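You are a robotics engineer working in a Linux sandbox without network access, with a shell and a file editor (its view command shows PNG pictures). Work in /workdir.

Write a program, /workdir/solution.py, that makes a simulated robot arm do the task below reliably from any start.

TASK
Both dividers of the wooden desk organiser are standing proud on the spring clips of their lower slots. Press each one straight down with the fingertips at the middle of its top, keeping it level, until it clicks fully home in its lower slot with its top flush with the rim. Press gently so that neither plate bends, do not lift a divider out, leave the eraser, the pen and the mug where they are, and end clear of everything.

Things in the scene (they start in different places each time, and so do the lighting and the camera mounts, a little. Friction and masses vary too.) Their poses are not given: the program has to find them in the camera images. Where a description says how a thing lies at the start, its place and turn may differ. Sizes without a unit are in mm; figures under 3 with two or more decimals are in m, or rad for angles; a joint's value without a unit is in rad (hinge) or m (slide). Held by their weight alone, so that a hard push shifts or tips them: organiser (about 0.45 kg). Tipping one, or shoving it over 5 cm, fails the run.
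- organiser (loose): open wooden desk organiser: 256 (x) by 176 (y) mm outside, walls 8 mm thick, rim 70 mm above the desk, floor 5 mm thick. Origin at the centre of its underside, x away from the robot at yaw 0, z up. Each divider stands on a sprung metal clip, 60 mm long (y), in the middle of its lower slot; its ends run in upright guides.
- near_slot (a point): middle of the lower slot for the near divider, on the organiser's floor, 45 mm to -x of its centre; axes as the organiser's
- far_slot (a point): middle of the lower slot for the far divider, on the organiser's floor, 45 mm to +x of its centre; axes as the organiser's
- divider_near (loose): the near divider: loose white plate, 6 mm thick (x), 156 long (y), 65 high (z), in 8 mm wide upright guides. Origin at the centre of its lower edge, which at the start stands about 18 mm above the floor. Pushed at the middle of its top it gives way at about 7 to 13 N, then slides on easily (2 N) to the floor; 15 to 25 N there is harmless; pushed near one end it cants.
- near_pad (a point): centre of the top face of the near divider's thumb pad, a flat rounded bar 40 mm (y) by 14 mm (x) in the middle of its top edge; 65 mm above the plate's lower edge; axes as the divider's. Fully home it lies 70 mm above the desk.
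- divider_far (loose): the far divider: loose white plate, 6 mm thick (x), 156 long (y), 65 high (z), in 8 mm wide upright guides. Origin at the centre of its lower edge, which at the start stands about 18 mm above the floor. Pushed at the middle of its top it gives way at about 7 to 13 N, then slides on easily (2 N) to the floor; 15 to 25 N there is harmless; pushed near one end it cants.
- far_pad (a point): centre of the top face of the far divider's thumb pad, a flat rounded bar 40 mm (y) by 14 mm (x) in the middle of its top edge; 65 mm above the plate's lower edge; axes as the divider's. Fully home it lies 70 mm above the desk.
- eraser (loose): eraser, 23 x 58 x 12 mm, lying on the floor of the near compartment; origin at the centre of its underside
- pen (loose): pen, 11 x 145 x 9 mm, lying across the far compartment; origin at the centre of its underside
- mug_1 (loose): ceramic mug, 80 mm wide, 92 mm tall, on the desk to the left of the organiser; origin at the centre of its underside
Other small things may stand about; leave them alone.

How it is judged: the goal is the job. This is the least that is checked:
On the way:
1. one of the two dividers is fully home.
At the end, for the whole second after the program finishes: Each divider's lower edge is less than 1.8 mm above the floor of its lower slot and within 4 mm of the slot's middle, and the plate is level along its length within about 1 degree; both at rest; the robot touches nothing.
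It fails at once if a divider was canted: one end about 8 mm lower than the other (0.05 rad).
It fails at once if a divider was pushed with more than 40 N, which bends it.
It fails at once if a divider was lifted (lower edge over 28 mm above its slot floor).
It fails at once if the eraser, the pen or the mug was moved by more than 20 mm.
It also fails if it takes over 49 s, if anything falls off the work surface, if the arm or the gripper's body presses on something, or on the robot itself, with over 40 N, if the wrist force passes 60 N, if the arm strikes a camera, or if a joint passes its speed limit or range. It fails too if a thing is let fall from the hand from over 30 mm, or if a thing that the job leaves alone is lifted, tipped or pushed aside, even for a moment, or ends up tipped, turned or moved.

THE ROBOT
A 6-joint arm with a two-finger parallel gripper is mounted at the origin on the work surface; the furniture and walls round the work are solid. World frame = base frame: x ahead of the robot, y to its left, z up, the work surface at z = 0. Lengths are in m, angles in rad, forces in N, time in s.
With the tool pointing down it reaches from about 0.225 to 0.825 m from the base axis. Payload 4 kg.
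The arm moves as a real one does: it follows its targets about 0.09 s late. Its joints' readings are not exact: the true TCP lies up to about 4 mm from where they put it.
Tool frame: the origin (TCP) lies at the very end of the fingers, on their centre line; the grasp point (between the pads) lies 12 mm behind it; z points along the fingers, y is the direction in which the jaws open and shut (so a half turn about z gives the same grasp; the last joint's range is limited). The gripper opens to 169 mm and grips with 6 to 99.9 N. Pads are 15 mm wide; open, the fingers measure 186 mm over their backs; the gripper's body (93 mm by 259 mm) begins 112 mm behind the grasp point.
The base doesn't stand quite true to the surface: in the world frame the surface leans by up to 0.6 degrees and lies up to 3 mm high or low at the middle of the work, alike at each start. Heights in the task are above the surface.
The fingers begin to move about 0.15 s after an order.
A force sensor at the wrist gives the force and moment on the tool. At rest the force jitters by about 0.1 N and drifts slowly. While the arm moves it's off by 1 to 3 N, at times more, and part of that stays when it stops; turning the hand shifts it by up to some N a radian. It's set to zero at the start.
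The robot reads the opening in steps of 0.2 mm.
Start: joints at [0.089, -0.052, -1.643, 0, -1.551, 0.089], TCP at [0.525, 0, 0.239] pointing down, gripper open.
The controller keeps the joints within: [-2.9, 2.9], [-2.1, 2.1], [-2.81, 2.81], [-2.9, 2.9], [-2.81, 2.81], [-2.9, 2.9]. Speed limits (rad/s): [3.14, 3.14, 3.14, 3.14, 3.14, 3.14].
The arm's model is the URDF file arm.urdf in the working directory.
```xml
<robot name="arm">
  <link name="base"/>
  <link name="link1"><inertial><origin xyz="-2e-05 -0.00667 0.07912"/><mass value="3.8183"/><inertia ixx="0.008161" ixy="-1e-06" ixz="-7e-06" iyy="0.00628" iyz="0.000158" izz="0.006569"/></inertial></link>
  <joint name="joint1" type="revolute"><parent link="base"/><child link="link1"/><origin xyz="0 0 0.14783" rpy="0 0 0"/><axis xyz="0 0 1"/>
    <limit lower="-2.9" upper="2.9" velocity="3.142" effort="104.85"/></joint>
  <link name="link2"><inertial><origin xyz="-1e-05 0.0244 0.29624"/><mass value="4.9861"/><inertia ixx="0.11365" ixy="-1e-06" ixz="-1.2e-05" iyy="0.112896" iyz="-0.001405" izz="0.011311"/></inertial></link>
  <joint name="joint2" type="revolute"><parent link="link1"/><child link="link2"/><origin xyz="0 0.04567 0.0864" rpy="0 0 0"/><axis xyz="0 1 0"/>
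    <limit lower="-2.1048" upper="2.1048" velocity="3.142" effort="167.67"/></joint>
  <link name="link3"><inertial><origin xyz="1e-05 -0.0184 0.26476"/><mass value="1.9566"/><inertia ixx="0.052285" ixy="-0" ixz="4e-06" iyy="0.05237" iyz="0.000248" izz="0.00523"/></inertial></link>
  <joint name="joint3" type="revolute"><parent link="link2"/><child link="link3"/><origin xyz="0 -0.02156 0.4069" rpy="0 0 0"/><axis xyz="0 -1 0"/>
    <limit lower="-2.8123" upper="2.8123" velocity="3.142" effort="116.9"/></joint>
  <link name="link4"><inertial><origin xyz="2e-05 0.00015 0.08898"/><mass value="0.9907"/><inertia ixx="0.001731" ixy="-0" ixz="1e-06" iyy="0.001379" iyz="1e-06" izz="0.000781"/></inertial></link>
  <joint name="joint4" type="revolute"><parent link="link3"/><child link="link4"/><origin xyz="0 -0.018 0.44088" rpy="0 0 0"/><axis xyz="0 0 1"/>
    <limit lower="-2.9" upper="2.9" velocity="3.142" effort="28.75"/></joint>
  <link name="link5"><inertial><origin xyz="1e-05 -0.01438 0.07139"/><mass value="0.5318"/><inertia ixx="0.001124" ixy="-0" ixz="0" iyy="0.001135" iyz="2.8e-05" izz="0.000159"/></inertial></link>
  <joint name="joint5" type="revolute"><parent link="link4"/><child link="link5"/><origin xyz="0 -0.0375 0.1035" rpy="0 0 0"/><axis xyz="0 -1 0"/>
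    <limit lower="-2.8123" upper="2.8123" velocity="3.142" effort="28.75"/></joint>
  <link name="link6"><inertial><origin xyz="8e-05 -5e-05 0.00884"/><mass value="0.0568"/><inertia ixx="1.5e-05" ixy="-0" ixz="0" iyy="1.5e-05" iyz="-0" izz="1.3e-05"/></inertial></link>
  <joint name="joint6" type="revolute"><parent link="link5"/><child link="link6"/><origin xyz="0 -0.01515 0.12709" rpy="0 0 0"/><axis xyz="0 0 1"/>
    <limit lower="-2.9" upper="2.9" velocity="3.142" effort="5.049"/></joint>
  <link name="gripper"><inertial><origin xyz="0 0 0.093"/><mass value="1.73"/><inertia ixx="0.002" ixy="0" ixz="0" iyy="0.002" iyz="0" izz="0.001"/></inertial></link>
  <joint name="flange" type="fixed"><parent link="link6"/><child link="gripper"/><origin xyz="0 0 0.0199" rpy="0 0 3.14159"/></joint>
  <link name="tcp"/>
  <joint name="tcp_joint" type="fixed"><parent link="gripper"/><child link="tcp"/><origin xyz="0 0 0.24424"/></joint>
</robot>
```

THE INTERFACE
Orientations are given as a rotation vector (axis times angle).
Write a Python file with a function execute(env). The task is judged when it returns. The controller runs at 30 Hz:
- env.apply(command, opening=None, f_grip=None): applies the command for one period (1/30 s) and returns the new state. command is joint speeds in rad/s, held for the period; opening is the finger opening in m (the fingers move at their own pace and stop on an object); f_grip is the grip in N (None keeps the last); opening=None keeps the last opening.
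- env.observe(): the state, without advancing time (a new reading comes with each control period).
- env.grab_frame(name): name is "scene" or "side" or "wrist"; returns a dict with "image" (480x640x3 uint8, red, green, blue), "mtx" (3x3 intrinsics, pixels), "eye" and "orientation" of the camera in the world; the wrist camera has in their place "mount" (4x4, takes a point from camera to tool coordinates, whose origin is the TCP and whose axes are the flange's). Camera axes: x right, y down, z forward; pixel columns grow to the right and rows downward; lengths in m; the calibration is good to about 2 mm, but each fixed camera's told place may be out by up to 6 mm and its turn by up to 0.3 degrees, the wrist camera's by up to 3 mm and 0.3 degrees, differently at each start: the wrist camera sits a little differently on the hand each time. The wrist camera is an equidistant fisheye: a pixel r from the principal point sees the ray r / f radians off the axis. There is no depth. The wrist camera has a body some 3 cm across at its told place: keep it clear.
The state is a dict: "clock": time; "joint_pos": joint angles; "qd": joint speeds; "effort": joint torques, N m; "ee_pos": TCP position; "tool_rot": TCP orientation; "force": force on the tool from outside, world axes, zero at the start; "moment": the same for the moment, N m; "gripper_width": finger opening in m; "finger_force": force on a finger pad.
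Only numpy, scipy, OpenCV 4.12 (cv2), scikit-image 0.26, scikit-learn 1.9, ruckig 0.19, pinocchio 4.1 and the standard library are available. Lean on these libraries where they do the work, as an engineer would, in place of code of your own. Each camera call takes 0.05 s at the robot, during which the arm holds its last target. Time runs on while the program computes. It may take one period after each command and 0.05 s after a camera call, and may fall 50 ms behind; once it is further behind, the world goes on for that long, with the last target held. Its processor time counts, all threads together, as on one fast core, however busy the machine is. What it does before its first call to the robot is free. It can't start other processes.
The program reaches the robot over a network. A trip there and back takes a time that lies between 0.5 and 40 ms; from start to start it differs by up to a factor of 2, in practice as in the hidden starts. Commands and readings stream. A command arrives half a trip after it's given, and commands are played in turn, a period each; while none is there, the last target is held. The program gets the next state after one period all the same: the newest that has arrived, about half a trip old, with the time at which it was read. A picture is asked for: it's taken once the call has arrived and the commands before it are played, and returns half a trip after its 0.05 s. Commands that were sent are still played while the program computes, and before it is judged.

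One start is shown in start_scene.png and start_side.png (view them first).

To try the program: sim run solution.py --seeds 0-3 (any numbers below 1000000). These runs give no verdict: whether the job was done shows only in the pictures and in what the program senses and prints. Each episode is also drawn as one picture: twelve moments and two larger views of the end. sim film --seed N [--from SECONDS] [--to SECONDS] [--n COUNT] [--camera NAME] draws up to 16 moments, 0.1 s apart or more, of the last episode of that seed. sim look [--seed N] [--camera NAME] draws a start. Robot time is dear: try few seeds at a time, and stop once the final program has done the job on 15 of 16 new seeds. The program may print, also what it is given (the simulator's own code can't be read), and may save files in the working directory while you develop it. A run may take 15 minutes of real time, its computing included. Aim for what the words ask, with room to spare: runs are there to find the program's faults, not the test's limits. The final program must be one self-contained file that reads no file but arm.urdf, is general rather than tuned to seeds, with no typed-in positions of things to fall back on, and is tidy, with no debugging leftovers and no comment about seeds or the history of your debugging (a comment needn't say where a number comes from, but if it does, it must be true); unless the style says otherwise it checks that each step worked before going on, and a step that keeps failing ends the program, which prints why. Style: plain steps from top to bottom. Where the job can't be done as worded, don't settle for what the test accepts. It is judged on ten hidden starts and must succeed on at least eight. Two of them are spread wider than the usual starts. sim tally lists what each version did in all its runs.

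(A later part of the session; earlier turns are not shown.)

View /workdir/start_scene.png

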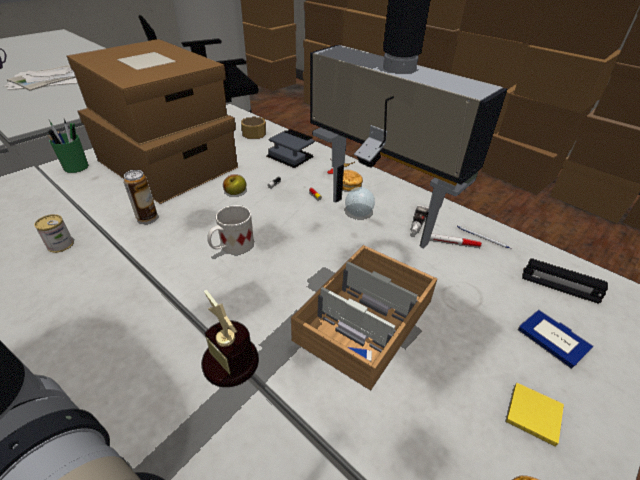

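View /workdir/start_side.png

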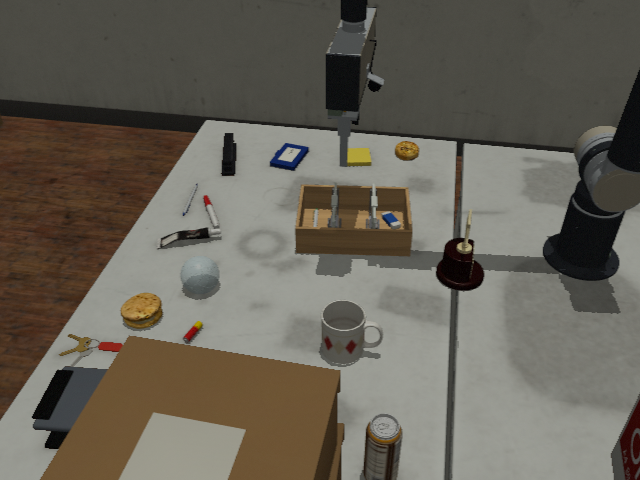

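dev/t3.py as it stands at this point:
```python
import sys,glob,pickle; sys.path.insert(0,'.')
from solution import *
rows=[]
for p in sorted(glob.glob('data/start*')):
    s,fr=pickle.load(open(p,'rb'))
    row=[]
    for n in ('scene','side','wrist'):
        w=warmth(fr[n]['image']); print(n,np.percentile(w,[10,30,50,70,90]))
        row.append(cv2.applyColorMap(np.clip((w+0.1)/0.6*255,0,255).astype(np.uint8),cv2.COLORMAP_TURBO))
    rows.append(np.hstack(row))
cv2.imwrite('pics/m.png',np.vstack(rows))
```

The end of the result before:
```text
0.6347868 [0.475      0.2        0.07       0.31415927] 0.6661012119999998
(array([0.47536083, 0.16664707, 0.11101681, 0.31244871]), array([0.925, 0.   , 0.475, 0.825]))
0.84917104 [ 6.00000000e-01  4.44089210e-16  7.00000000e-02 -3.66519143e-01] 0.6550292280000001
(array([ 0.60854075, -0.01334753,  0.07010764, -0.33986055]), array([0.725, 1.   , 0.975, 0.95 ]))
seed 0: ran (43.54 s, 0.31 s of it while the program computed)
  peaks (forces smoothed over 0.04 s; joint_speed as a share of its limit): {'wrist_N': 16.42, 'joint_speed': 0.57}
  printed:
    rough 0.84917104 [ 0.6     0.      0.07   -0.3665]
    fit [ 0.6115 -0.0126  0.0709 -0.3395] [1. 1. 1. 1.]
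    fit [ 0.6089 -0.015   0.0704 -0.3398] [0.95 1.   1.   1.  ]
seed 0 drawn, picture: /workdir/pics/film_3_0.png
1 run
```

```bash
cd /workdir; cat > dev/plot.py <<'E'
import sys,glob,pickle,cv2,numpy as np
fs=sorted(glob.glob('data/run*'))[-int(sys.argv[1]):]
rows=[]
for p in fs:
    S,C,F=pickle.load(open(p,'rb'))
    t=np.array([s['clock'] for s in S]);z=np.array([s['ee_pos'][2] for s in S]);f=np.array([s['force'] for s in S])
    im=np.full((300,1800,3),255,np.uint8)
    X=t/t[-1]*1790
    for v in range(0,30,5): cv2.line(im,(0,260-v*9),(1800,260-v*9),(220,220,220))
    for k in range(int(t[-1])+1): cv2.putText(im,str(k),(int(k/t[-1]*1790),295),0,0.4,(0,0,0))
    for y,c in ((260-f[:,0]*9,(0,200,0)),(260-f[:,1]*9,(200,200,0)),(260-f[:,2]*9,(0,0,255)),(260-(z-0.065)*4500,(0,0,0))):
        cv2.polylines(im,[np.c_[X,np.clip(y,-5,305)].astype(np.int32)],False,c)
    rows.append(im)
cv2.imwrite('pics/f.png',np.vstack(rows))
W=[f['image'][...,::-1] for n,f,s in F if n=='wrist']
while len(W)%2: W.append(W[0]*0)
cv2.imwrite('pics/m.png',np.vstack([np.hstack(W[i:i+2]) for i in range(0,len(W),2)]))
E
python dev/plot.py 1
```

View /workdir/pics/f.png

View /workdir/pics/m.png

View /workdir/pics/film_3_0.png

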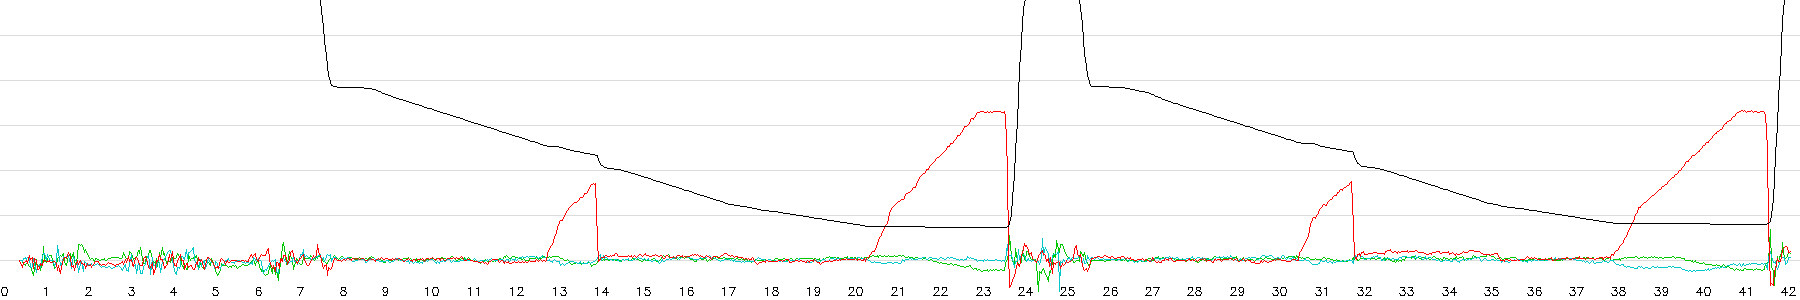

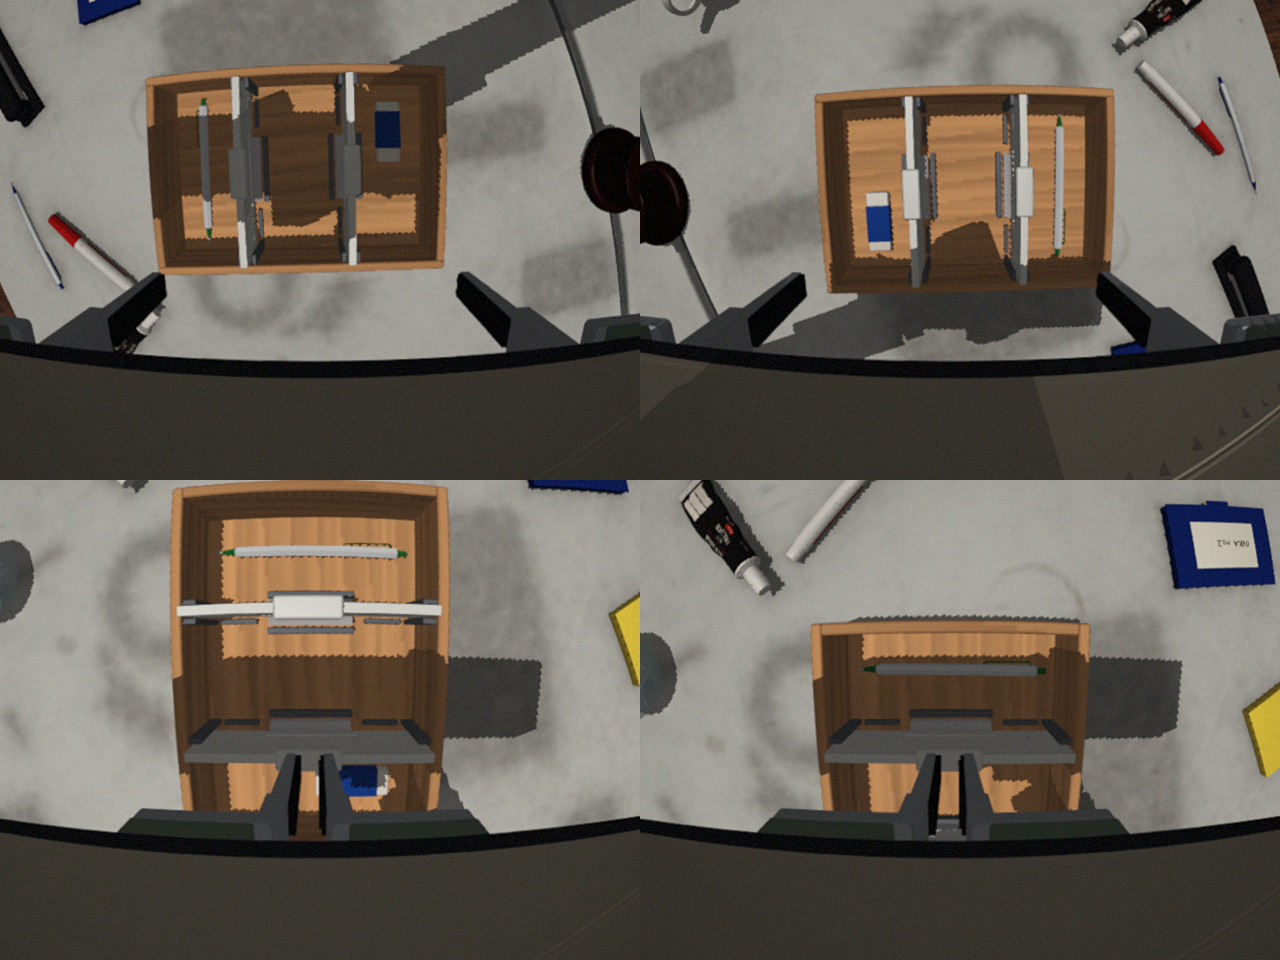

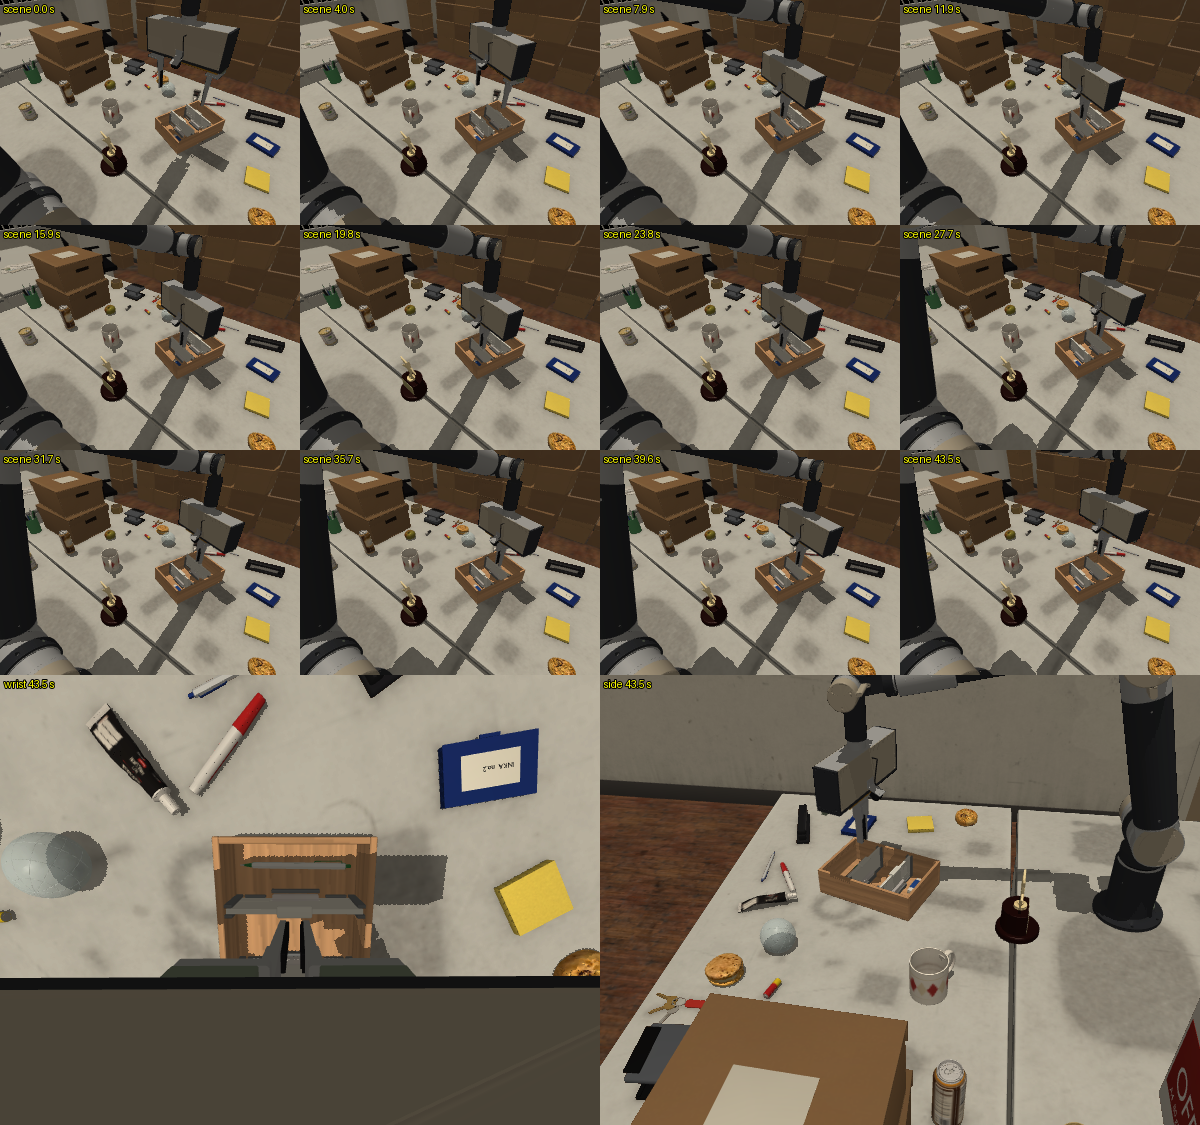

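```bash
cd /workdir; cat > dev/t4.py <<'E'
import sys,glob,pickle,numpy as np,pinocchio as pin
from scipy.spatial.transform import Rotation as R
np.set_printoptions(precision=2,suppress=True,linewidth=170)
S,C,F=pickle.load(open(sorted(glob.glob('data/run*'))[-1],'rb'))
m=pin.buildModelFromUrdf('arm.urdf');d=m.createData();i=m.getFrameId('tcp')
Q=F[0][2]['joint_pos']+np.cumsum(C,0)/30
for k in range(0,len(S),int(sys.argv[1])):
    pin.framesForwardKinematics(m,d,Q[k]);s=S[k]
    r=(R.from_rotvec(s['tool_rot'])*R.from_matrix(d.oMf[i].rotation).inv()).as_rotvec()
    print(f"{s['clock']:.2f}",s['ee_pos']*1e3,(s['ee_pos']-d.oMf[i].translation)*1e3,np.degrees(r),s['force'],s['moment'],(s['joint_pos']-Q[k])*1e3,round(s['gripper_width']*1e3,1))
E
python dev/t4.py 10
```

```text
0.46 [524.67   0.62 235.86] [-0.01 -0.   -0.  ] [0.19 0.18 0.01] [-0.01 -0.15 -0.06] [-0.    0.01 -0.01] [-2.68  3.1   3.31  3.57 -3.14 -2.88] 169.2
0.79 [525.77   1.57 235.02] [-7.02 -3.06  3.15] [-0.11  0.21  5.2 ] [-1.75  0.22 -0.96] [-0.01  0.12  0.02] [ -3.22 -14.21  -8.18  -1.76  -9.73 -93.97] 169.2
1.12 [546.64  11.92 224.8 ] [-10.4   -4.69   4.86] [-0.11  0.18  9.24] [ 0.    0.61 -0.14] [ 0.01 -0.    0.  ] [  -5.13  -23.57  -15.12   -1.76  -11.68 -166.36] 169.2
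1.46 [573.03  24.68 212.19] [-9.7  -4.62  4.88] [-0.1   0.09  9.23] [ 0.41 -0.63 -0.83] [-0.01 -0.01 -0.  ] [  -4.61  -23.81  -16.48   -1.75   -8.93 -165.54] 169.2
1.79 [598.96  37.35 199.67] [-8.69 -4.25  4.62] [-0.1   0.04  8.14] [-0.69 -0.1  -0.76] [-0.01 -0.   -0.08] [  -3.8   -22.3   -16.45   -1.75   -6.74 -145.77] 169.2
2.12 [615.43  45.4  191.58] [-2.42 -1.24  1.54] [-0.1 -0.   1.2] [ 0.01 -0.46 -0.54] [ 0.01 -0.03 -0.02] [ -0.3   -6.45  -4.67  -1.75  -2.01 -21.08] 169.2
2.46 [617.95  46.12 192.55] [ 0.04 -0.55  2.55] [-0.15 -0.16 -0.02] [ 0.14 -0.68 -0.45] [-0.01  0.   -0.01] [ 1.01 -3.07  0.92 -3.02 -1.66  1.55] 169.2
2.86 [618.4   46.3  192.82] [0.7  0.2  2.82] [-0.17 -0.19 -0.85] [ 0.19 -0.92 -0.31] [-0.02  0.   -0.01] [ 2.34 -1.89  2.71 -3.48 -1.75 17.51] 169.2
3.19 [617.67  43.5  193.14] [3.78 7.31 3.14] [-0.15 -0.26 -7.52] [ 0.28 -0.47  0.24] [ 0.06 -0.01 -0.02] [ 13.1    5.65  11.85  -3.47  -2.23 144.61] 169.2
3.52 [611.97  27.71 193.1 ] [4.15 7.34 3.1 ] [-0.15 -0.25 -8.79] [ 1.04 -0.14 -0.96] [ 0.02  0.   -0.01] [ 13.43   6.27  12.41  -3.51  -2.35 167.24] 169.2
3.86 [605.99  10.22 193.15] [4.26 5.69 3.15] [-0.17 -0.25 -8.79] [ 0.56  0.06 -0.34] [0.01 0.01 0.01] [ 11.19   5.92  12.01  -3.72  -2.27 165.03] 169.2
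4.19 [599.94  -5.7  193.18] [4.29 5.63 3.18] [-0.18 -0.25 -8.64] [ 0.76 -0.88 -0.02] [ 0.02  0.02 -0.  ] [ 11.39   5.57  11.62  -3.72  -2.18 162.57] 169.2
4.53 [593.89 -21.63 193.21] [4.32 5.54 3.21] [-0.18 -0.25 -8.63] [ 0.22  1.06 -0.64] [0.   0.02 0.01] [ 11.56   5.21  11.22  -3.72  -2.11 162.58] 169.2
4.86 [587.9  -37.38 193.24] [4.02 4.62 3.24] [-0.19 -0.24 -7.06] [-0.1  -0.9  -0.47] [-0.    0.04  0.02] [ 10.28   4.22  10.16  -3.73  -2.03 133.79] 169.2
5.19 [584.22 -45.77 193.26] [2.14 0.91 3.26] [-0.21 -0.16 -0.19] [-1.19 -0.99  0.01] [-0.01  0.05  0.03] [ 4.04  1.35  7.1  -3.73 -3.05  7.78] 169.2
5.53 [582.91 -46.91 192.85] [ 0.83 -0.23  2.85] [-0.21 -0.16  0.26] [-0.68 -0.34 -0.08] [0.   0.03 0.  ] [ 2.09 -1.6   3.17 -3.73 -1.99 -2.  ] 169.2
5.92 [582.5  -47.27 192.4 ] [ 0.89 -2.18  4.44] [-0.22 -0.18  2.23] [-0.15 -0.26  0.63] [0.01 0.02 0.02] [ -1.25  -1.88   5.81  -3.73  -4.5  -39.81] 160.4
6.26 [579.87 -39.13 180.83] [ 2.05 -6.66  9.05] [-0.22 -0.18  8.71] [-1.75 -1.06  0.45] [0.   0.02 0.  ] [  -9.09   -0.46   15.91   -3.73  -12.97 -160.71] 78.9
6.59 [575.05 -22.71 159.75] [ 2.17 -6.77  9.16] [-0.22 -0.17  8.84] [-0.81 -0.58 -0.93] [0.01 0.03 0.01] [  -9.49   -1.26   15.37   -3.73  -13.52 -163.13] 11.1
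6.92 [570.37  -6.74 139.38] [ 1.75 -5.01  7.  ] [-0.21 -0.17  5.96] [-1.07  0.51  0.6 ] [ 0.03  0.02 -0.01] [  -6.52   -2.23   10.4    -3.72   -9.78 -109.83] 10.0
7.26 [568.57   1.01 131.45] [ 0.82 -0.16  2.82] [-0.19 -0.18  0.15] [ 0.2   0.37 -0.57] [ 0.02  0.01 -0.  ] [ 2.1  -2.5   2.27 -3.72 -1.95  0.26] 10.0
7.59 [569.16   0.38 120.37] [ 1.41 -0.79 13.62] [-0.18 -0.36  0.01] [ 0.19  0.16 -0.1 ] [0.02 0.   0.01] [  0.9  -10.98  13.67  -3.73 -18.58   1.58] 10.0
7.92 [568.64  -0.17 103.46] [ 0.89 -1.34  2.8 ] [-0.19 -0.19  0.03] [0.33 0.34 0.14] [ 0.02 -0.01 -0.01] [-0.01 -2.85  1.88 -3.73 -1.72  0.41] 10.0
8.32 [568.63   0.67 103.28] [ 0.88 -0.5   2.62] [-0.19 -0.18  0.14] [ 0.17 -0.18  0.12] [ 0.02  0.01 -0.01] [ 1.47 -2.55  1.88 -3.73 -1.64  0.1 ] 10.0
8.66 [568.75   0.74 103.13] [ 1.01 -0.43  3.07] [-0.19 -0.19  0.14] [ 0.08 -0.2  -0.1 ] [0.01 0.01 0.  ] [ 1.58 -2.68  2.59 -3.73 -2.33  0.05] 10.0
8.99 [568.9    0.76 102.24] [ 1.16 -0.41  3.18] [-0.19 -0.2   0.15] [-0.03 -0.16  0.29] [0.01 0.01 0.  ] [ 1.58 -2.67  2.81 -3.73 -2.25  0.05] 10.0
9.32 [568.76   0.74 101.08] [ 1.01 -0.43  3.02] [-0.19 -0.19  0.15] [0.03 0.01 0.15] [0.01 0.01 0.  ] [ 1.58 -2.67  2.51 -3.73 -2.24  0.05] 10.0
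9.66 [568.74   0.74 100.06] [ 0.99 -0.43  3.  ] [-0.19 -0.18  0.15] [ 0.09 -0.38  0.03] [ 0.01  0.02 -0.  ] [ 1.58 -2.68  2.47 -3.73 -2.23  0.05] 10.0
9.99 [568.75   0.75  99.06] [ 1.   -0.42  3.  ] [-0.19 -0.18  0.15] [-0.13 -0.21  0.1 ] [0.   0.02 0.  ] [ 1.58 -2.68  2.46 -3.73 -2.23 -0.02] 10.0
10.32 [568.75   0.75  98.06] [ 1.   -0.42  3.  ] [-0.19 -0.18  0.15] [ 0.16 -0.18  0.2 ] [0.01 0.   0.  ] [ 1.58 -2.68  2.46 -3.73 -2.24 -0.02] 10.0
10.66 [568.75   0.75  97.06] [ 1.01 -0.42  3.  ] [-0.19 -0.18  0.15] [ 0.37 -0.26  0.16] [ 0.01  0.01 -0.  ] [ 1.58 -2.68  2.46 -3.73 -2.23 -0.02] 10.0
10.99 [568.75   0.83  96.04] [ 1.   -0.34  2.99] [-0.18 -0.18  0.15] [ 0.06  0.21 -0.08] [ 0.02  0.01 -0.01] [ 1.58 -2.68  2.46 -3.52 -2.23 -0.02] 10.0
11.32 [568.75   0.83  95.04] [ 1.   -0.34  2.99] [-0.18 -0.18  0.15] [-0.35 -0.09 -0.25] [ 0.01  0.02 -0.  ] [ 1.58 -2.69  2.46 -3.51 -2.24 -0.02] 10.0
11.66 [568.76   0.83  94.04] [ 1.01 -0.34  2.98] [-0.18 -0.18  0.15] [-0.05 -0.01  0.05] [0.02 0.02 0.  ] [ 1.58 -2.69  2.46 -3.51 -2.24 -0.02] 10.0
11.99 [568.76   0.83  93.04] [ 1.01 -0.34  2.98] [-0.18 -0.18  0.15] [ 0.33  0.11 -0.22] [ 0.   -0.    0.01] [ 1.58 -2.69  2.46 -3.51 -2.24 -0.02] 10.0
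12.32 [568.77   0.84  92.04] [ 1.02 -0.33  2.98] [-0.18 -0.18  0.15] [ 0.04  0.35 -0.19] [ 0.02 -0.    0.  ] [ 1.58 -2.69  2.46 -3.51 -2.24 -0.02] 10.0
12.66 [568.77   0.84  91.04] [ 1.02 -0.33  2.98] [-0.18 -0.18  0.15] [0.35 0.23 0.05] [0.02 0.01 0.  ] [ 1.58 -2.69  2.46 -3.51 -2.24 -0.02] 10.0
12.99 [568.79   0.82  90.26] [ 1.04 -0.35  3.2 ] [-0.18 -0.18  0.15] [ 0.32 -0.19  1.48] [-0.04  0.01 -0.01] [ 1.57 -2.85  2.7  -3.54 -2.61 -0.02] 10.0
13.32 [568.92   0.81  89.77] [ 1.17 -0.36  3.71] [-0.18 -0.21  0.15] [-0.02 -0.65  4.93] [-0.13  0.07 -0.01] [ 1.57 -3.3   3.18 -3.6  -3.15 -0.02] 10.0
13.66 [569.18   0.83  89.02] [ 1.43 -0.34  3.96] [-0.18 -0.24  0.15] [-0.27 -0.44  6.72] [-0.11  0.11 -0.  ] [ 1.57 -3.49  3.46 -3.61 -2.96 -0.02] 10.0
13.99 [569.41   0.84  88.41] [ 1.66 -0.33  4.36] [-0.18 -0.28  0.15] [-0.55 -0.19  8.54] [-0.1   0.14  0.  ] [ 1.57 -3.82  3.86 -3.62 -3.08 -0.02] 10.0
14.32 [568.69   0.83  85.42] [ 0.95 -0.34  2.36] [-0.18 -0.16  0.15] [0.04 0.15 0.4 ] [ 0.03 -0.    0.  ] [ 1.58 -2.19  1.81 -3.51 -1.41 -0.02] 10.0
14.66 [568.93   0.86  84.93] [ 1.18 -0.31  2.87] [-0.18 -0.2   0.15] [-0.11 -0.02  0.36] [ 0.04  0.   -0.01] [ 1.58 -2.59  2.36 -3.51 -1.73 -0.02] 10.0
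14.99 [568.98   0.79  84.03] [ 1.23 -0.38  2.97] [-0.17 -0.21  0.14] [0.11 0.12 0.4 ] [0.06 0.   0.  ] [ 1.45 -2.7   2.44 -3.51 -1.77 -0.02] 10.0
15.32 [568.92   0.76  83.04] [ 1.17 -0.41  2.98] [-0.18 -0.2   0.14] [-0.07 -0.01  0.44] [ 0.03 -0.01 -0.01] [ 1.41 -2.71  2.44 -3.51 -1.95 -0.02] 10.0
15.66 [568.87   0.75  82.04] [ 1.12 -0.42  2.98] [-0.18 -0.19  0.14] [ 0.45 -0.14  0.18] [ 0.02 -0.02 -0.  ] [ 1.41 -2.71  2.44 -3.51 -2.11  0.05] 10.0
15.99 [568.83   0.75  81.03] [ 1.08 -0.42  2.98] [-0.18 -0.18  0.14] [0.02 0.27 0.46] [ 0.03 -0.02 -0.  ] [ 1.41 -2.7   2.44 -3.51 -2.21  0.05] 10.0
16.32 [568.83   0.75  80.03] [ 1.08 -0.42  2.97] [-0.18 -0.18  0.14] [0.01 0.18 0.57] [ 0.03 -0.01 -0.  ] [ 1.41 -2.71  2.44 -3.51 -2.23  0.05] 10.0
16.66 [568.83   0.75  79.03] [ 1.08 -0.42  2.97] [-0.18 -0.18  0.14] [0.07 0.28 0.46] [ 0.02 -0.01  0.  ] [ 1.4  -2.71  2.44 -3.52 -2.24  0.05] 10.0
16.99 [568.83   0.75  78.03] [ 1.08 -0.42  2.97] [-0.18 -0.18  0.14] [ 0.22 -0.12  0.4 ] [ 0.02 -0.01 -0.  ] [ 1.41 -2.71  2.44 -3.52 -2.24  0.05] 10.0
17.32 [568.83   0.75  77.18] [ 1.08 -0.42  2.82] [-0.18 -0.18  0.14] [0.07 0.   0.28] [ 0.01 -0.   -0.  ] [ 1.4  -2.59  2.28 -3.52 -1.97  0.05] 10.0
17.66 [568.84   0.75  76.69] [ 1.09 -0.42  2.83] [-0.18 -0.18  0.14] [-0.12 -0.15  0.14] [-0.01 -0.    0.  ] [ 1.4  -2.6   2.28 -3.52 -1.96  0.05] 10.0
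17.99 [568.75   0.75  76.07] [ 1.   -0.42  2.71] [-0.18 -0.17  0.14] [-0.04  0.09 -0.2 ] [ 0.01  0.01 -0.01] [ 1.4  -2.51  2.16 -3.51 -1.99  0.04] 10.0
18.32 [568.83   0.75  75.67] [ 1.09 -0.42  2.81] [-0.18 -0.18  0.14] [ 0.15 -0.12 -0.14] [ 0.  0. -0.] [ 1.4  -2.58  2.26 -3.51 -1.97  0.04] 10.0
18.66 [568.85   0.76  75.18] [ 1.1  -0.41  2.82] [-0.18 -0.18  0.14] [ 0.19 -0.07 -0.29] [ 0.01  0.01 -0.  ] [ 1.4  -2.59  2.28 -3.51 -1.96  0.05] 10.0
18.99 [568.85   0.76  74.68] [ 1.1  -0.41  2.82] [-0.18 -0.18  0.14] [ 0.15 -0.29 -0.23] [ 0.    0.01 -0.  ] [ 1.4  -2.59  2.28 -3.51 -1.96  0.05] 10.0
19.32 [568.85   0.76  74.18] [ 1.1  -0.41  2.82] [-0.18 -0.18  0.14] [ 0.17 -0.   -0.29] [ 0.01  0.   -0.  ] [ 1.4  -2.59  2.28 -3.51 -1.96  0.05] 10.0
19.66 [568.86   0.76  73.68] [ 1.11 -0.41  2.82] [-0.18 -0.18  0.14] [ 0.16  0.33 -0.03] [ 0.02  0.   -0.01] [ 1.41 -2.6   2.28 -3.51 -1.96  0.05] 10.0
19.99 [568.86   0.76  73.18] [ 1.11 -0.41  2.82] [-0.18 -0.18  0.14] [0.35 0.14 0.08] [ 0.02 -0.01 -0.01] [ 1.4  -2.6   2.28 -3.51 -1.96  0.05] 10.0
20.32 [568.86   0.76  72.68] [ 1.11 -0.41  2.82] [-0.18 -0.18  0.14] [ 0.3   0.22 -0.01] [ 0.02  0.   -0.  ] [ 1.4  -2.6   2.28 -3.51 -1.97  0.05] 10.0
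20.66 [568.95   0.74  72.46] [ 1.2  -0.43  3.1 ] [-0.18 -0.19  0.14] [ 0.37 -0.27  1.13] [-0.09  0.   -0.  ] [ 1.39 -2.77  2.62 -3.55 -2.32  0.04] 10.0
20.99 [568.99   0.73  72.39] [ 1.24 -0.44  3.53] [-0.18 -0.2   0.14] [ 0.38 -0.31  5.16] [-0.13  0.01  0.01] [ 1.39 -3.2   2.98 -3.6  -2.92  0.04] 10.0
21.32 [569.06   0.7   72.36] [ 1.32 -0.47  4.  ] [-0.18 -0.21  0.15] [ 0.4  -0.15  6.87] [-0.12  0.02 -0.  ] [ 1.39 -3.51  3.55 -3.71 -3.7   0.04] 10.0
21.66 [569.15   0.67  72.34] [ 1.4  -0.5   4.48] [-0.19 -0.22  0.15] [0.16 0.22 8.79] [-0.08  0.04 -0.01] [ 1.4  -3.87  4.07 -3.82 -4.42  0.05] 10.0
21.99 [569.33   0.6   72.32] [ 1.58 -0.57  4.96] [-0.2  -0.25  0.15] [-0.08  0.13 10.72] [-0.08  0.14 -0.  ] [ 1.4  -4.32  4.5  -4.03 -4.78  0.05] 10.0
22.32 [569.54   0.53  72.31] [ 1.79 -0.64  5.45] [-0.21 -0.28  0.16] [-0.39  0.19 12.3 ] [-0.08  0.21  0.  ] [ 1.4  -4.77  4.92 -4.26 -5.1   0.05] 10.0
22.66 [569.76   0.46  72.3 ] [ 2.01 -0.71  5.94] [-0.22 -0.32  0.16] [-0.69  0.04 13.96] [-0.1   0.29 -0.  ] [ 1.39 -5.22  5.35 -4.52 -5.37  0.06] 10.0
22.99 [570.03   0.37  72.28] [ 2.28 -0.8   6.42] [-0.23 -0.35  0.17] [-0.92  0.06 15.87] [-0.12  0.36 -0.  ] [ 1.39 -5.55  5.9  -4.82 -5.66  0.06] 10.0
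23.32 [570.05   0.36  72.28] [ 2.3  -0.81  6.47] [-0.23 -0.35  0.17] [-1.24 -0.06 16.43] [-0.1   0.42 -0.01] [ 1.39 -5.57  5.95 -4.84 -5.71  0.06] 10.0
23.66 [570.05   0.36  72.28] [ 2.3  -0.81  4.49] [-0.23 -0.35  0.17] [-1.14 -0.05 16.41] [-0.11  0.42 -0.  ] [ 1.39 -3.93  3.92 -4.84 -2.03  0.06] 10.0
23.99 [566.06   0.48  95.49] [ -1.69  -0.69 -17.12] [-0.27  0.26  0.18] [-0.22 -0.07 -0.3 ] [ 0.02 -0.   -0.01] [  2.02  11.42 -20.75  -4.49  27.32   0.05] 10.0
24.32 [568.95   0.92 131.02] [ 1.17 -0.24  2.36] [-0.19 -0.24  0.16] [ 0.1  -0.12  0.85] [ 0.01  0.01 -0.  ] [ 1.98 -2.45  1.46 -3.82  0.02  0.08] 10.0
24.66 [583.59  -2.89 132.7 ] [-16.73   7.45   4.04] [-0.14 -0.19  0.31] [-1.57  1.44  0.46] [0.07 0.13 0.  ] [ 16.34 -45.84 -43.47  -2.78   0.72  11.52] 10.0
24.99 [644.07 -26.29 132.32] [-6.68  1.87  3.66] [-0.15 -0.42  0.07] [ 0.89 -3.51 -0.3 ] [-0.25 -0.13 -0.01] [  4.98 -25.14 -23.81  -2.99   5.88   4.39] 10.0
25.32 [653.5  -29.57 131.49] [ 0.89 -0.76  9.16] [-0.16 -0.21  0.07] [-0.3   0.31  0.19] [0.03 0.02 0.01] [  0.49  -5.76   9.84  -2.87 -11.99  -0.28] 10.0
25.66 [653.34 -29.48 105.99] [ 0.73 -0.67  5.31] [-0.16 -0.12  0.09] [-0.32  0.55 -1.33] [0.01 0.01 0.  ] [ 0.61 -3.39  5.58 -2.85 -6.87 -0.28] 10.0
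25.99 [653.64 -29.14 103.58] [ 1.03 -0.32  2.92] [-0.18 -0.17  0.14] [-0.06  0.07  0.33] [ 0.02 -0.    0.01] [ 1.39 -2.12  2.58 -3.31 -1.81 -0.28] 10.0
26.39 [653.44 -29.13 103.36] [ 0.83 -0.32  2.8 ] [-0.19 -0.15  0.14] [0.04 0.08 0.32] [ 0.02  0.01 -0.01] [ 1.53 -2.18  2.26 -3.53 -1.94 -0.03] 10.0
26.73 [653.53 -29.14 102.85] [ 0.92 -0.32  3.29] [-0.19 -0.18  0.13] [-0.1  -0.11  0.11] [0.01 0.01 0.  ] [ 1.53 -2.77  2.46 -3.55 -2.2   0.02] 10.0
27.06 [653.61 -29.13 102.24] [ 1.   -0.32  3.68] [-0.19 -0.21  0.13] [ 0.03 -0.08 -0.02] [0.01 0.01 0.  ] [ 1.53 -3.36  2.47 -3.55 -2.21  0.03] 10.0
27.39 [653.54 -29.13 100.88] [ 0.93 -0.32  3.32] [-0.19 -0.18  0.14] [ 0.2   0.14 -0.32] [ 0.02 -0.   -0.01] [ 1.53 -2.83  2.45 -3.55 -2.2   0.03] 10.0
27.73 [653.52 -29.13  99.77] [ 0.92 -0.32  3.21] [-0.19 -0.17  0.14] [-0.01  0.21 -0.15] [ 0.02  0.02 -0.01] [ 1.53 -2.65  2.46 -3.55 -2.2   0.03] 10.0
28.06 [653.53 -29.13  98.77] [ 0.92 -0.32  3.21] [-0.19 -0.17  0.14] [0.07 0.08 0.13] [ 0.02  0.02 -0.  ] [ 1.53 -2.65  2.46 -3.55 -2.21  0.03] 10.0
28.39 [653.53 -29.13  97.77] [ 0.92 -0.32  3.21] [-0.19 -0.17  0.14] [0.06 0.17 0.02] [ 0.02  0.01 -0.  ] [ 1.53 -2.66  2.46 -3.55 -2.21  0.03] 10.0
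28.73 [653.54 -29.13  96.77] [ 0.93 -0.32  3.21] [-0.19 -0.17  0.14] [0.24 0.33 0.05] [ 0.02 -0.   -0.  ] [ 1.53 -2.66  2.46 -3.55 -2.2   0.03] 10.0
29.06 [653.54 -29.13  95.77] [ 0.93 -0.32  3.21] [-0.19 -0.17  0.14] [0.11 0.36 0.13] [ 0.02  0.   -0.  ] [ 1.53 -2.66  2.46 -3.55 -2.2   0.03] 10.0
29.39 [653.55 -29.13  94.77] [ 0.94 -0.32  3.21] [-0.19 -0.17  0.14] [-0.02  0.17 -0.22] [0.02 0.01 0.  ] [ 1.53 -2.66  2.45 -3.55 -2.2   0.03] 10.0
29.73 [653.56 -29.21  93.78] [ 0.95 -0.39  3.22] [-0.2  -0.17  0.14] [ 0.16  0.25 -0.27] [ 0.02 -0.   -0.  ] [ 1.53 -2.66  2.46 -3.75 -2.2   0.09] 10.0
30.06 [653.56 -29.21  92.78] [ 0.95 -0.4   3.22] [-0.2  -0.17  0.14] [0.16 0.18 0.03] [0.02 0.01 0.  ] [ 1.53 -2.66  2.45 -3.75 -2.2   0.1 ] 10.0
30.39 [653.57 -29.21  91.78] [ 0.96 -0.39  3.22] [-0.2  -0.17  0.14] [ 0.38  0.23 -0.16] [0.02 0.01 0.  ] [ 1.53 -2.67  2.45 -3.75 -2.2   0.1 ] 10.0
30.73 [653.65 -29.22  90.99] [ 1.04 -0.41  3.43] [-0.2  -0.18  0.14] [ 0.26 -0.01  1.25] [-0.04  0.02  0.  ] [ 1.52 -2.82  2.65 -3.78 -2.34  0.09] 10.0
31.06 [653.76 -29.25  90.62] [ 1.15 -0.44  4.06] [-0.21 -0.21  0.14] [ 0.02 -0.47  4.94] [-0.16  0.07 -0.  ] [ 1.51 -3.34  3.21 -3.85 -3.01  0.1 ] 10.0
31.39 [654.01 -29.24  89.85] [ 1.4  -0.43  4.29] [-0.21 -0.25  0.14] [ 0.01 -0.19  6.7 ] [-0.09  0.1   0.  ] [ 1.52 -3.52  3.42 -3.85 -2.75  0.09] 10.0
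31.73 [654.23 -29.24  89.28] [ 1.62 -0.42  4.72] [-0.21 -0.28  0.14] [-0.16 -0.15  8.06] [-0.08  0.13 -0.01] [ 1.52 -3.87  3.81 -3.86 -2.86  0.09] 10.0
32.06 [653.53 -29.24  86.17] [ 0.93 -0.43  2.61] [-0.21 -0.16  0.14] [0.06 0.67 0.71] [ 0.06 -0.    0.  ] [ 1.54 -2.27  1.77 -3.88 -1.29  0.11] 10.0
32.39 [653.76 -29.24  85.54] [ 1.15 -0.43  2.98] [-0.21 -0.19  0.14] [0.15 0.35 0.88] [ 0.04 -0.01  0.01] [ 1.53 -2.42  2.29 -3.88 -1.48  0.11] 10.0
32.73 [653.78 -29.24  84.77] [ 1.17 -0.43  3.21] [-0.21 -0.2   0.14] [0.23 0.16 1.03] [ 0.04 -0.01 -0.  ] [ 1.53 -2.67  2.43 -3.88 -1.74  0.1 ] 10.0
33.06 [653.72 -29.24  83.79] [ 1.11 -0.43  3.23] [-0.21 -0.19  0.14] [-0.18  0.22  0.99] [ 0.04 -0.01  0.  ] [ 1.53 -2.68  2.44 -3.88 -1.92  0.11] 10.0
33.39 [653.64 -29.25  82.78] [ 1.03 -0.43  3.22] [-0.21 -0.18  0.14] [0.07 0.47 1.05] [ 0.04 -0.03 -0.01] [ 1.53 -2.68  2.44 -3.88 -2.14  0.1 ] 10.0
33.73 [653.6  -29.16  81.76] [ 1.   -0.35  3.2 ] [-0.2  -0.17  0.14] [0.02 0.25 0.72] [-0. -0.  0.] [ 1.53 -2.67  2.43 -3.64 -2.21  0.11] 10.0
34.06 [653.61 -29.14  80.76] [ 1.   -0.32  3.2 ] [-0.19 -0.17  0.14] [ 0.32 -0.06  0.79] [-0.01 -0.   -0.  ] [ 1.53 -2.68  2.43 -3.58 -2.2   0.1 ] 10.0
34.39 [653.62 -29.13  79.76] [ 1.01 -0.31  3.2 ] [-0.19 -0.17  0.14] [ 0.15 -0.13  0.64] [-0.   -0.01 -0.  ] [ 1.53 -2.68  2.44 -3.56 -2.2   0.03] 10.0
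34.73 [653.63 -29.12  78.76] [ 1.02 -0.31  3.2 ] [-0.19 -0.17  0.14] [0.31 0.16 1.02] [ 0.01 -0.01 -0.  ] [ 1.53 -2.68  2.44 -3.56 -2.19  0.03] 10.0
35.06 [653.63 -29.12  77.76] [ 1.02 -0.31  3.15] [-0.19 -0.17  0.14] [0.34 0.06 0.67] [ 0.01 -0.01 -0.  ] [ 1.53 -2.65  2.38 -3.56 -2.11  0.03] 10.0
35.39 [653.58 -29.12  77.11] [ 0.97 -0.31  3.  ] [-0.19 -0.17  0.14] [ 0.27  0.06 -0.03] [ 0.02 -0.01 -0.01] [ 1.53 -2.55  2.22 -3.55 -1.98  0.03] 10.0
35.73 [653.58 -29.12  76.58] [ 0.97 -0.31  2.97] [-0.19 -0.16  0.14] [ 0.29  0.03 -0.01] [ 0.01  0.01 -0.01] [ 1.53 -2.51  2.21 -3.55 -1.95  0.03] 10.0
36.06 [653.63 -29.12  76.15] [ 1.02 -0.31  3.05] [-0.19 -0.17  0.14] [ 0.08 -0.04  0.25] [ 0.    0.01 -0.  ] [ 1.53 -2.58  2.27 -3.55 -1.95  0.03] 10.0
36.39 [653.64 -29.12  75.66] [ 1.03 -0.31  3.05] [-0.19 -0.17  0.14] [ 0.09 -0.03  0.07] [0.01 0.   0.  ] [ 1.53 -2.58  2.27 -3.55 -1.95  0.03] 10.0
36.73 [653.64 -29.12  75.16] [ 1.03 -0.3   3.05] [-0.19 -0.17  0.14] [-0.05  0.07  0.03] [ 0.02  0.01 -0.  ] [ 1.53 -2.58  2.28 -3.55 -1.95  0.03] 10.0
37.06 [653.64 -29.12  74.66] [ 1.03 -0.3   3.05] [-0.19 -0.17  0.14] [0.22 0.13 0.02] [ 0.02  0.01 -0.  ] [ 1.53 -2.58  2.28 -3.55 -1.95  0.03] 10.0
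37.39 [653.65 -29.12  74.16] [ 1.04 -0.3   3.05] [-0.19 -0.17  0.14] [ 0.12 -0.26  0.11] [ 0.01  0.   -0.  ] [ 1.53 -2.58  2.28 -3.55 -1.95  0.03] 10.0
37.73 [653.64 -29.22  73.66] [ 1.03 -0.4   3.05] [-0.19 -0.17  0.14] [ 0.18 -0.28  0.24] [ 0.01  0.01 -0.01] [ 1.38 -2.58  2.27 -3.55 -1.95  0.03] 10.0
38.06 [653.69 -29.22  73.22] [ 1.08 -0.41  3.11] [-0.19 -0.18  0.14] [ 0.07 -0.    0.5 ] [-0.03  0.01 -0.  ] [ 1.37 -2.62  2.34 -3.56 -1.94  0.03] 10.0
38.39 [653.82 -29.26  73.15] [ 1.21 -0.44  3.54] [-0.19 -0.2   0.14] [ 0.25 -0.77  2.86] [-0.18  0.01 -0.01] [ 1.35 -2.97  2.72 -3.63 -2.28  0.03] 10.0
38.73 [653.88 -29.28  73.09] [ 1.28 -0.46  3.98] [-0.2  -0.21  0.14] [ 0.32 -0.77  6.08] [-0.23  0.01  0.  ] [ 1.34 -3.32  3.13 -3.67 -2.85 -0.08] 10.0
39.06 [653.91 -29.28  73.07] [ 1.3  -0.47  4.46] [-0.2  -0.22  0.14] [ 0.33 -0.88  7.43] [-0.25  0.01 -0.  ] [ 1.34 -3.7   3.57 -3.7  -3.56 -0.08] 10.0
39.39 [653.93 -29.29  73.05] [ 1.33 -0.48  4.94] [-0.2  -0.22  0.14] [ 0.22 -0.69  8.85] [-0.27  0.01 -0.  ] [ 1.34 -4.08  4.01 -3.71 -4.29 -0.08] 10.0
39.73 [654.01 -29.31  73.03] [ 1.4  -0.5   5.42] [-0.2  -0.24  0.14] [ 0.14 -1.05 10.46] [-0.34  0.07  0.  ] [ 1.33 -4.48  4.44 -3.75 -4.87 -0.08] 10.0
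40.06 [654.15 -29.35  73.01] [ 1.54 -0.54  5.91] [-0.2  -0.26  0.14] [-0.31 -1.14 12.  ] [-0.4   0.17 -0.  ] [ 1.32 -4.88  4.85 -3.86 -5.27 -0.08] 10.0
40.39 [654.33 -29.42  73.  ] [ 1.72 -0.61  6.39] [-0.21 -0.29  0.15] [-0.64 -0.99 13.59] [-0.35  0.23 -0.  ] [ 1.33 -5.28  5.25 -4.06 -5.56 -0.08] 10.0
40.73 [654.53 -29.49  72.98] [ 1.93 -0.68  6.87] [-0.23 -0.32  0.15] [-0.79 -0.69 15.22] [-0.3   0.3  -0.01] [ 1.33 -5.68  5.66 -4.29 -5.81 -0.08] 10.0
41.06 [654.75 -29.57  72.97] [ 2.14 -0.76  7.21] [-0.24 -0.36  0.16] [-1.08 -0.52 16.45] [-0.24  0.35 -0.  ] [ 1.34 -5.97  5.92 -4.52 -5.77 -0.08] 10.0
41.39 [654.76 -29.57  72.97] [ 2.15 -0.76  7.21] [-0.24 -0.36  0.16] [-1.01 -0.39 16.5 ] [-0.25  0.35  0.  ] [ 1.34 -5.97  5.92 -4.53 -5.74 -0.08] 10.0
41.73 [653.55 -29.18  73.14] [ 0.94 -0.37 -7.27] [-0.19 -0.18  0.15] [-0.18  0.31  3.65] [ 0.02 -0.03  0.01] [ 1.46  4.26 -8.97 -3.59 16.23 -0.08] 10.0
42.06 [653.95 -29.08 118.25] [ 1.34 -0.27 -7.96] [-0.17 -0.2   0.12] [1.99 0.23 1.2 ] [ 0.02 -0.04 -0.  ] [  1.36   3.76 -10.64  -3.13  17.87  -0.08] 10.0
```

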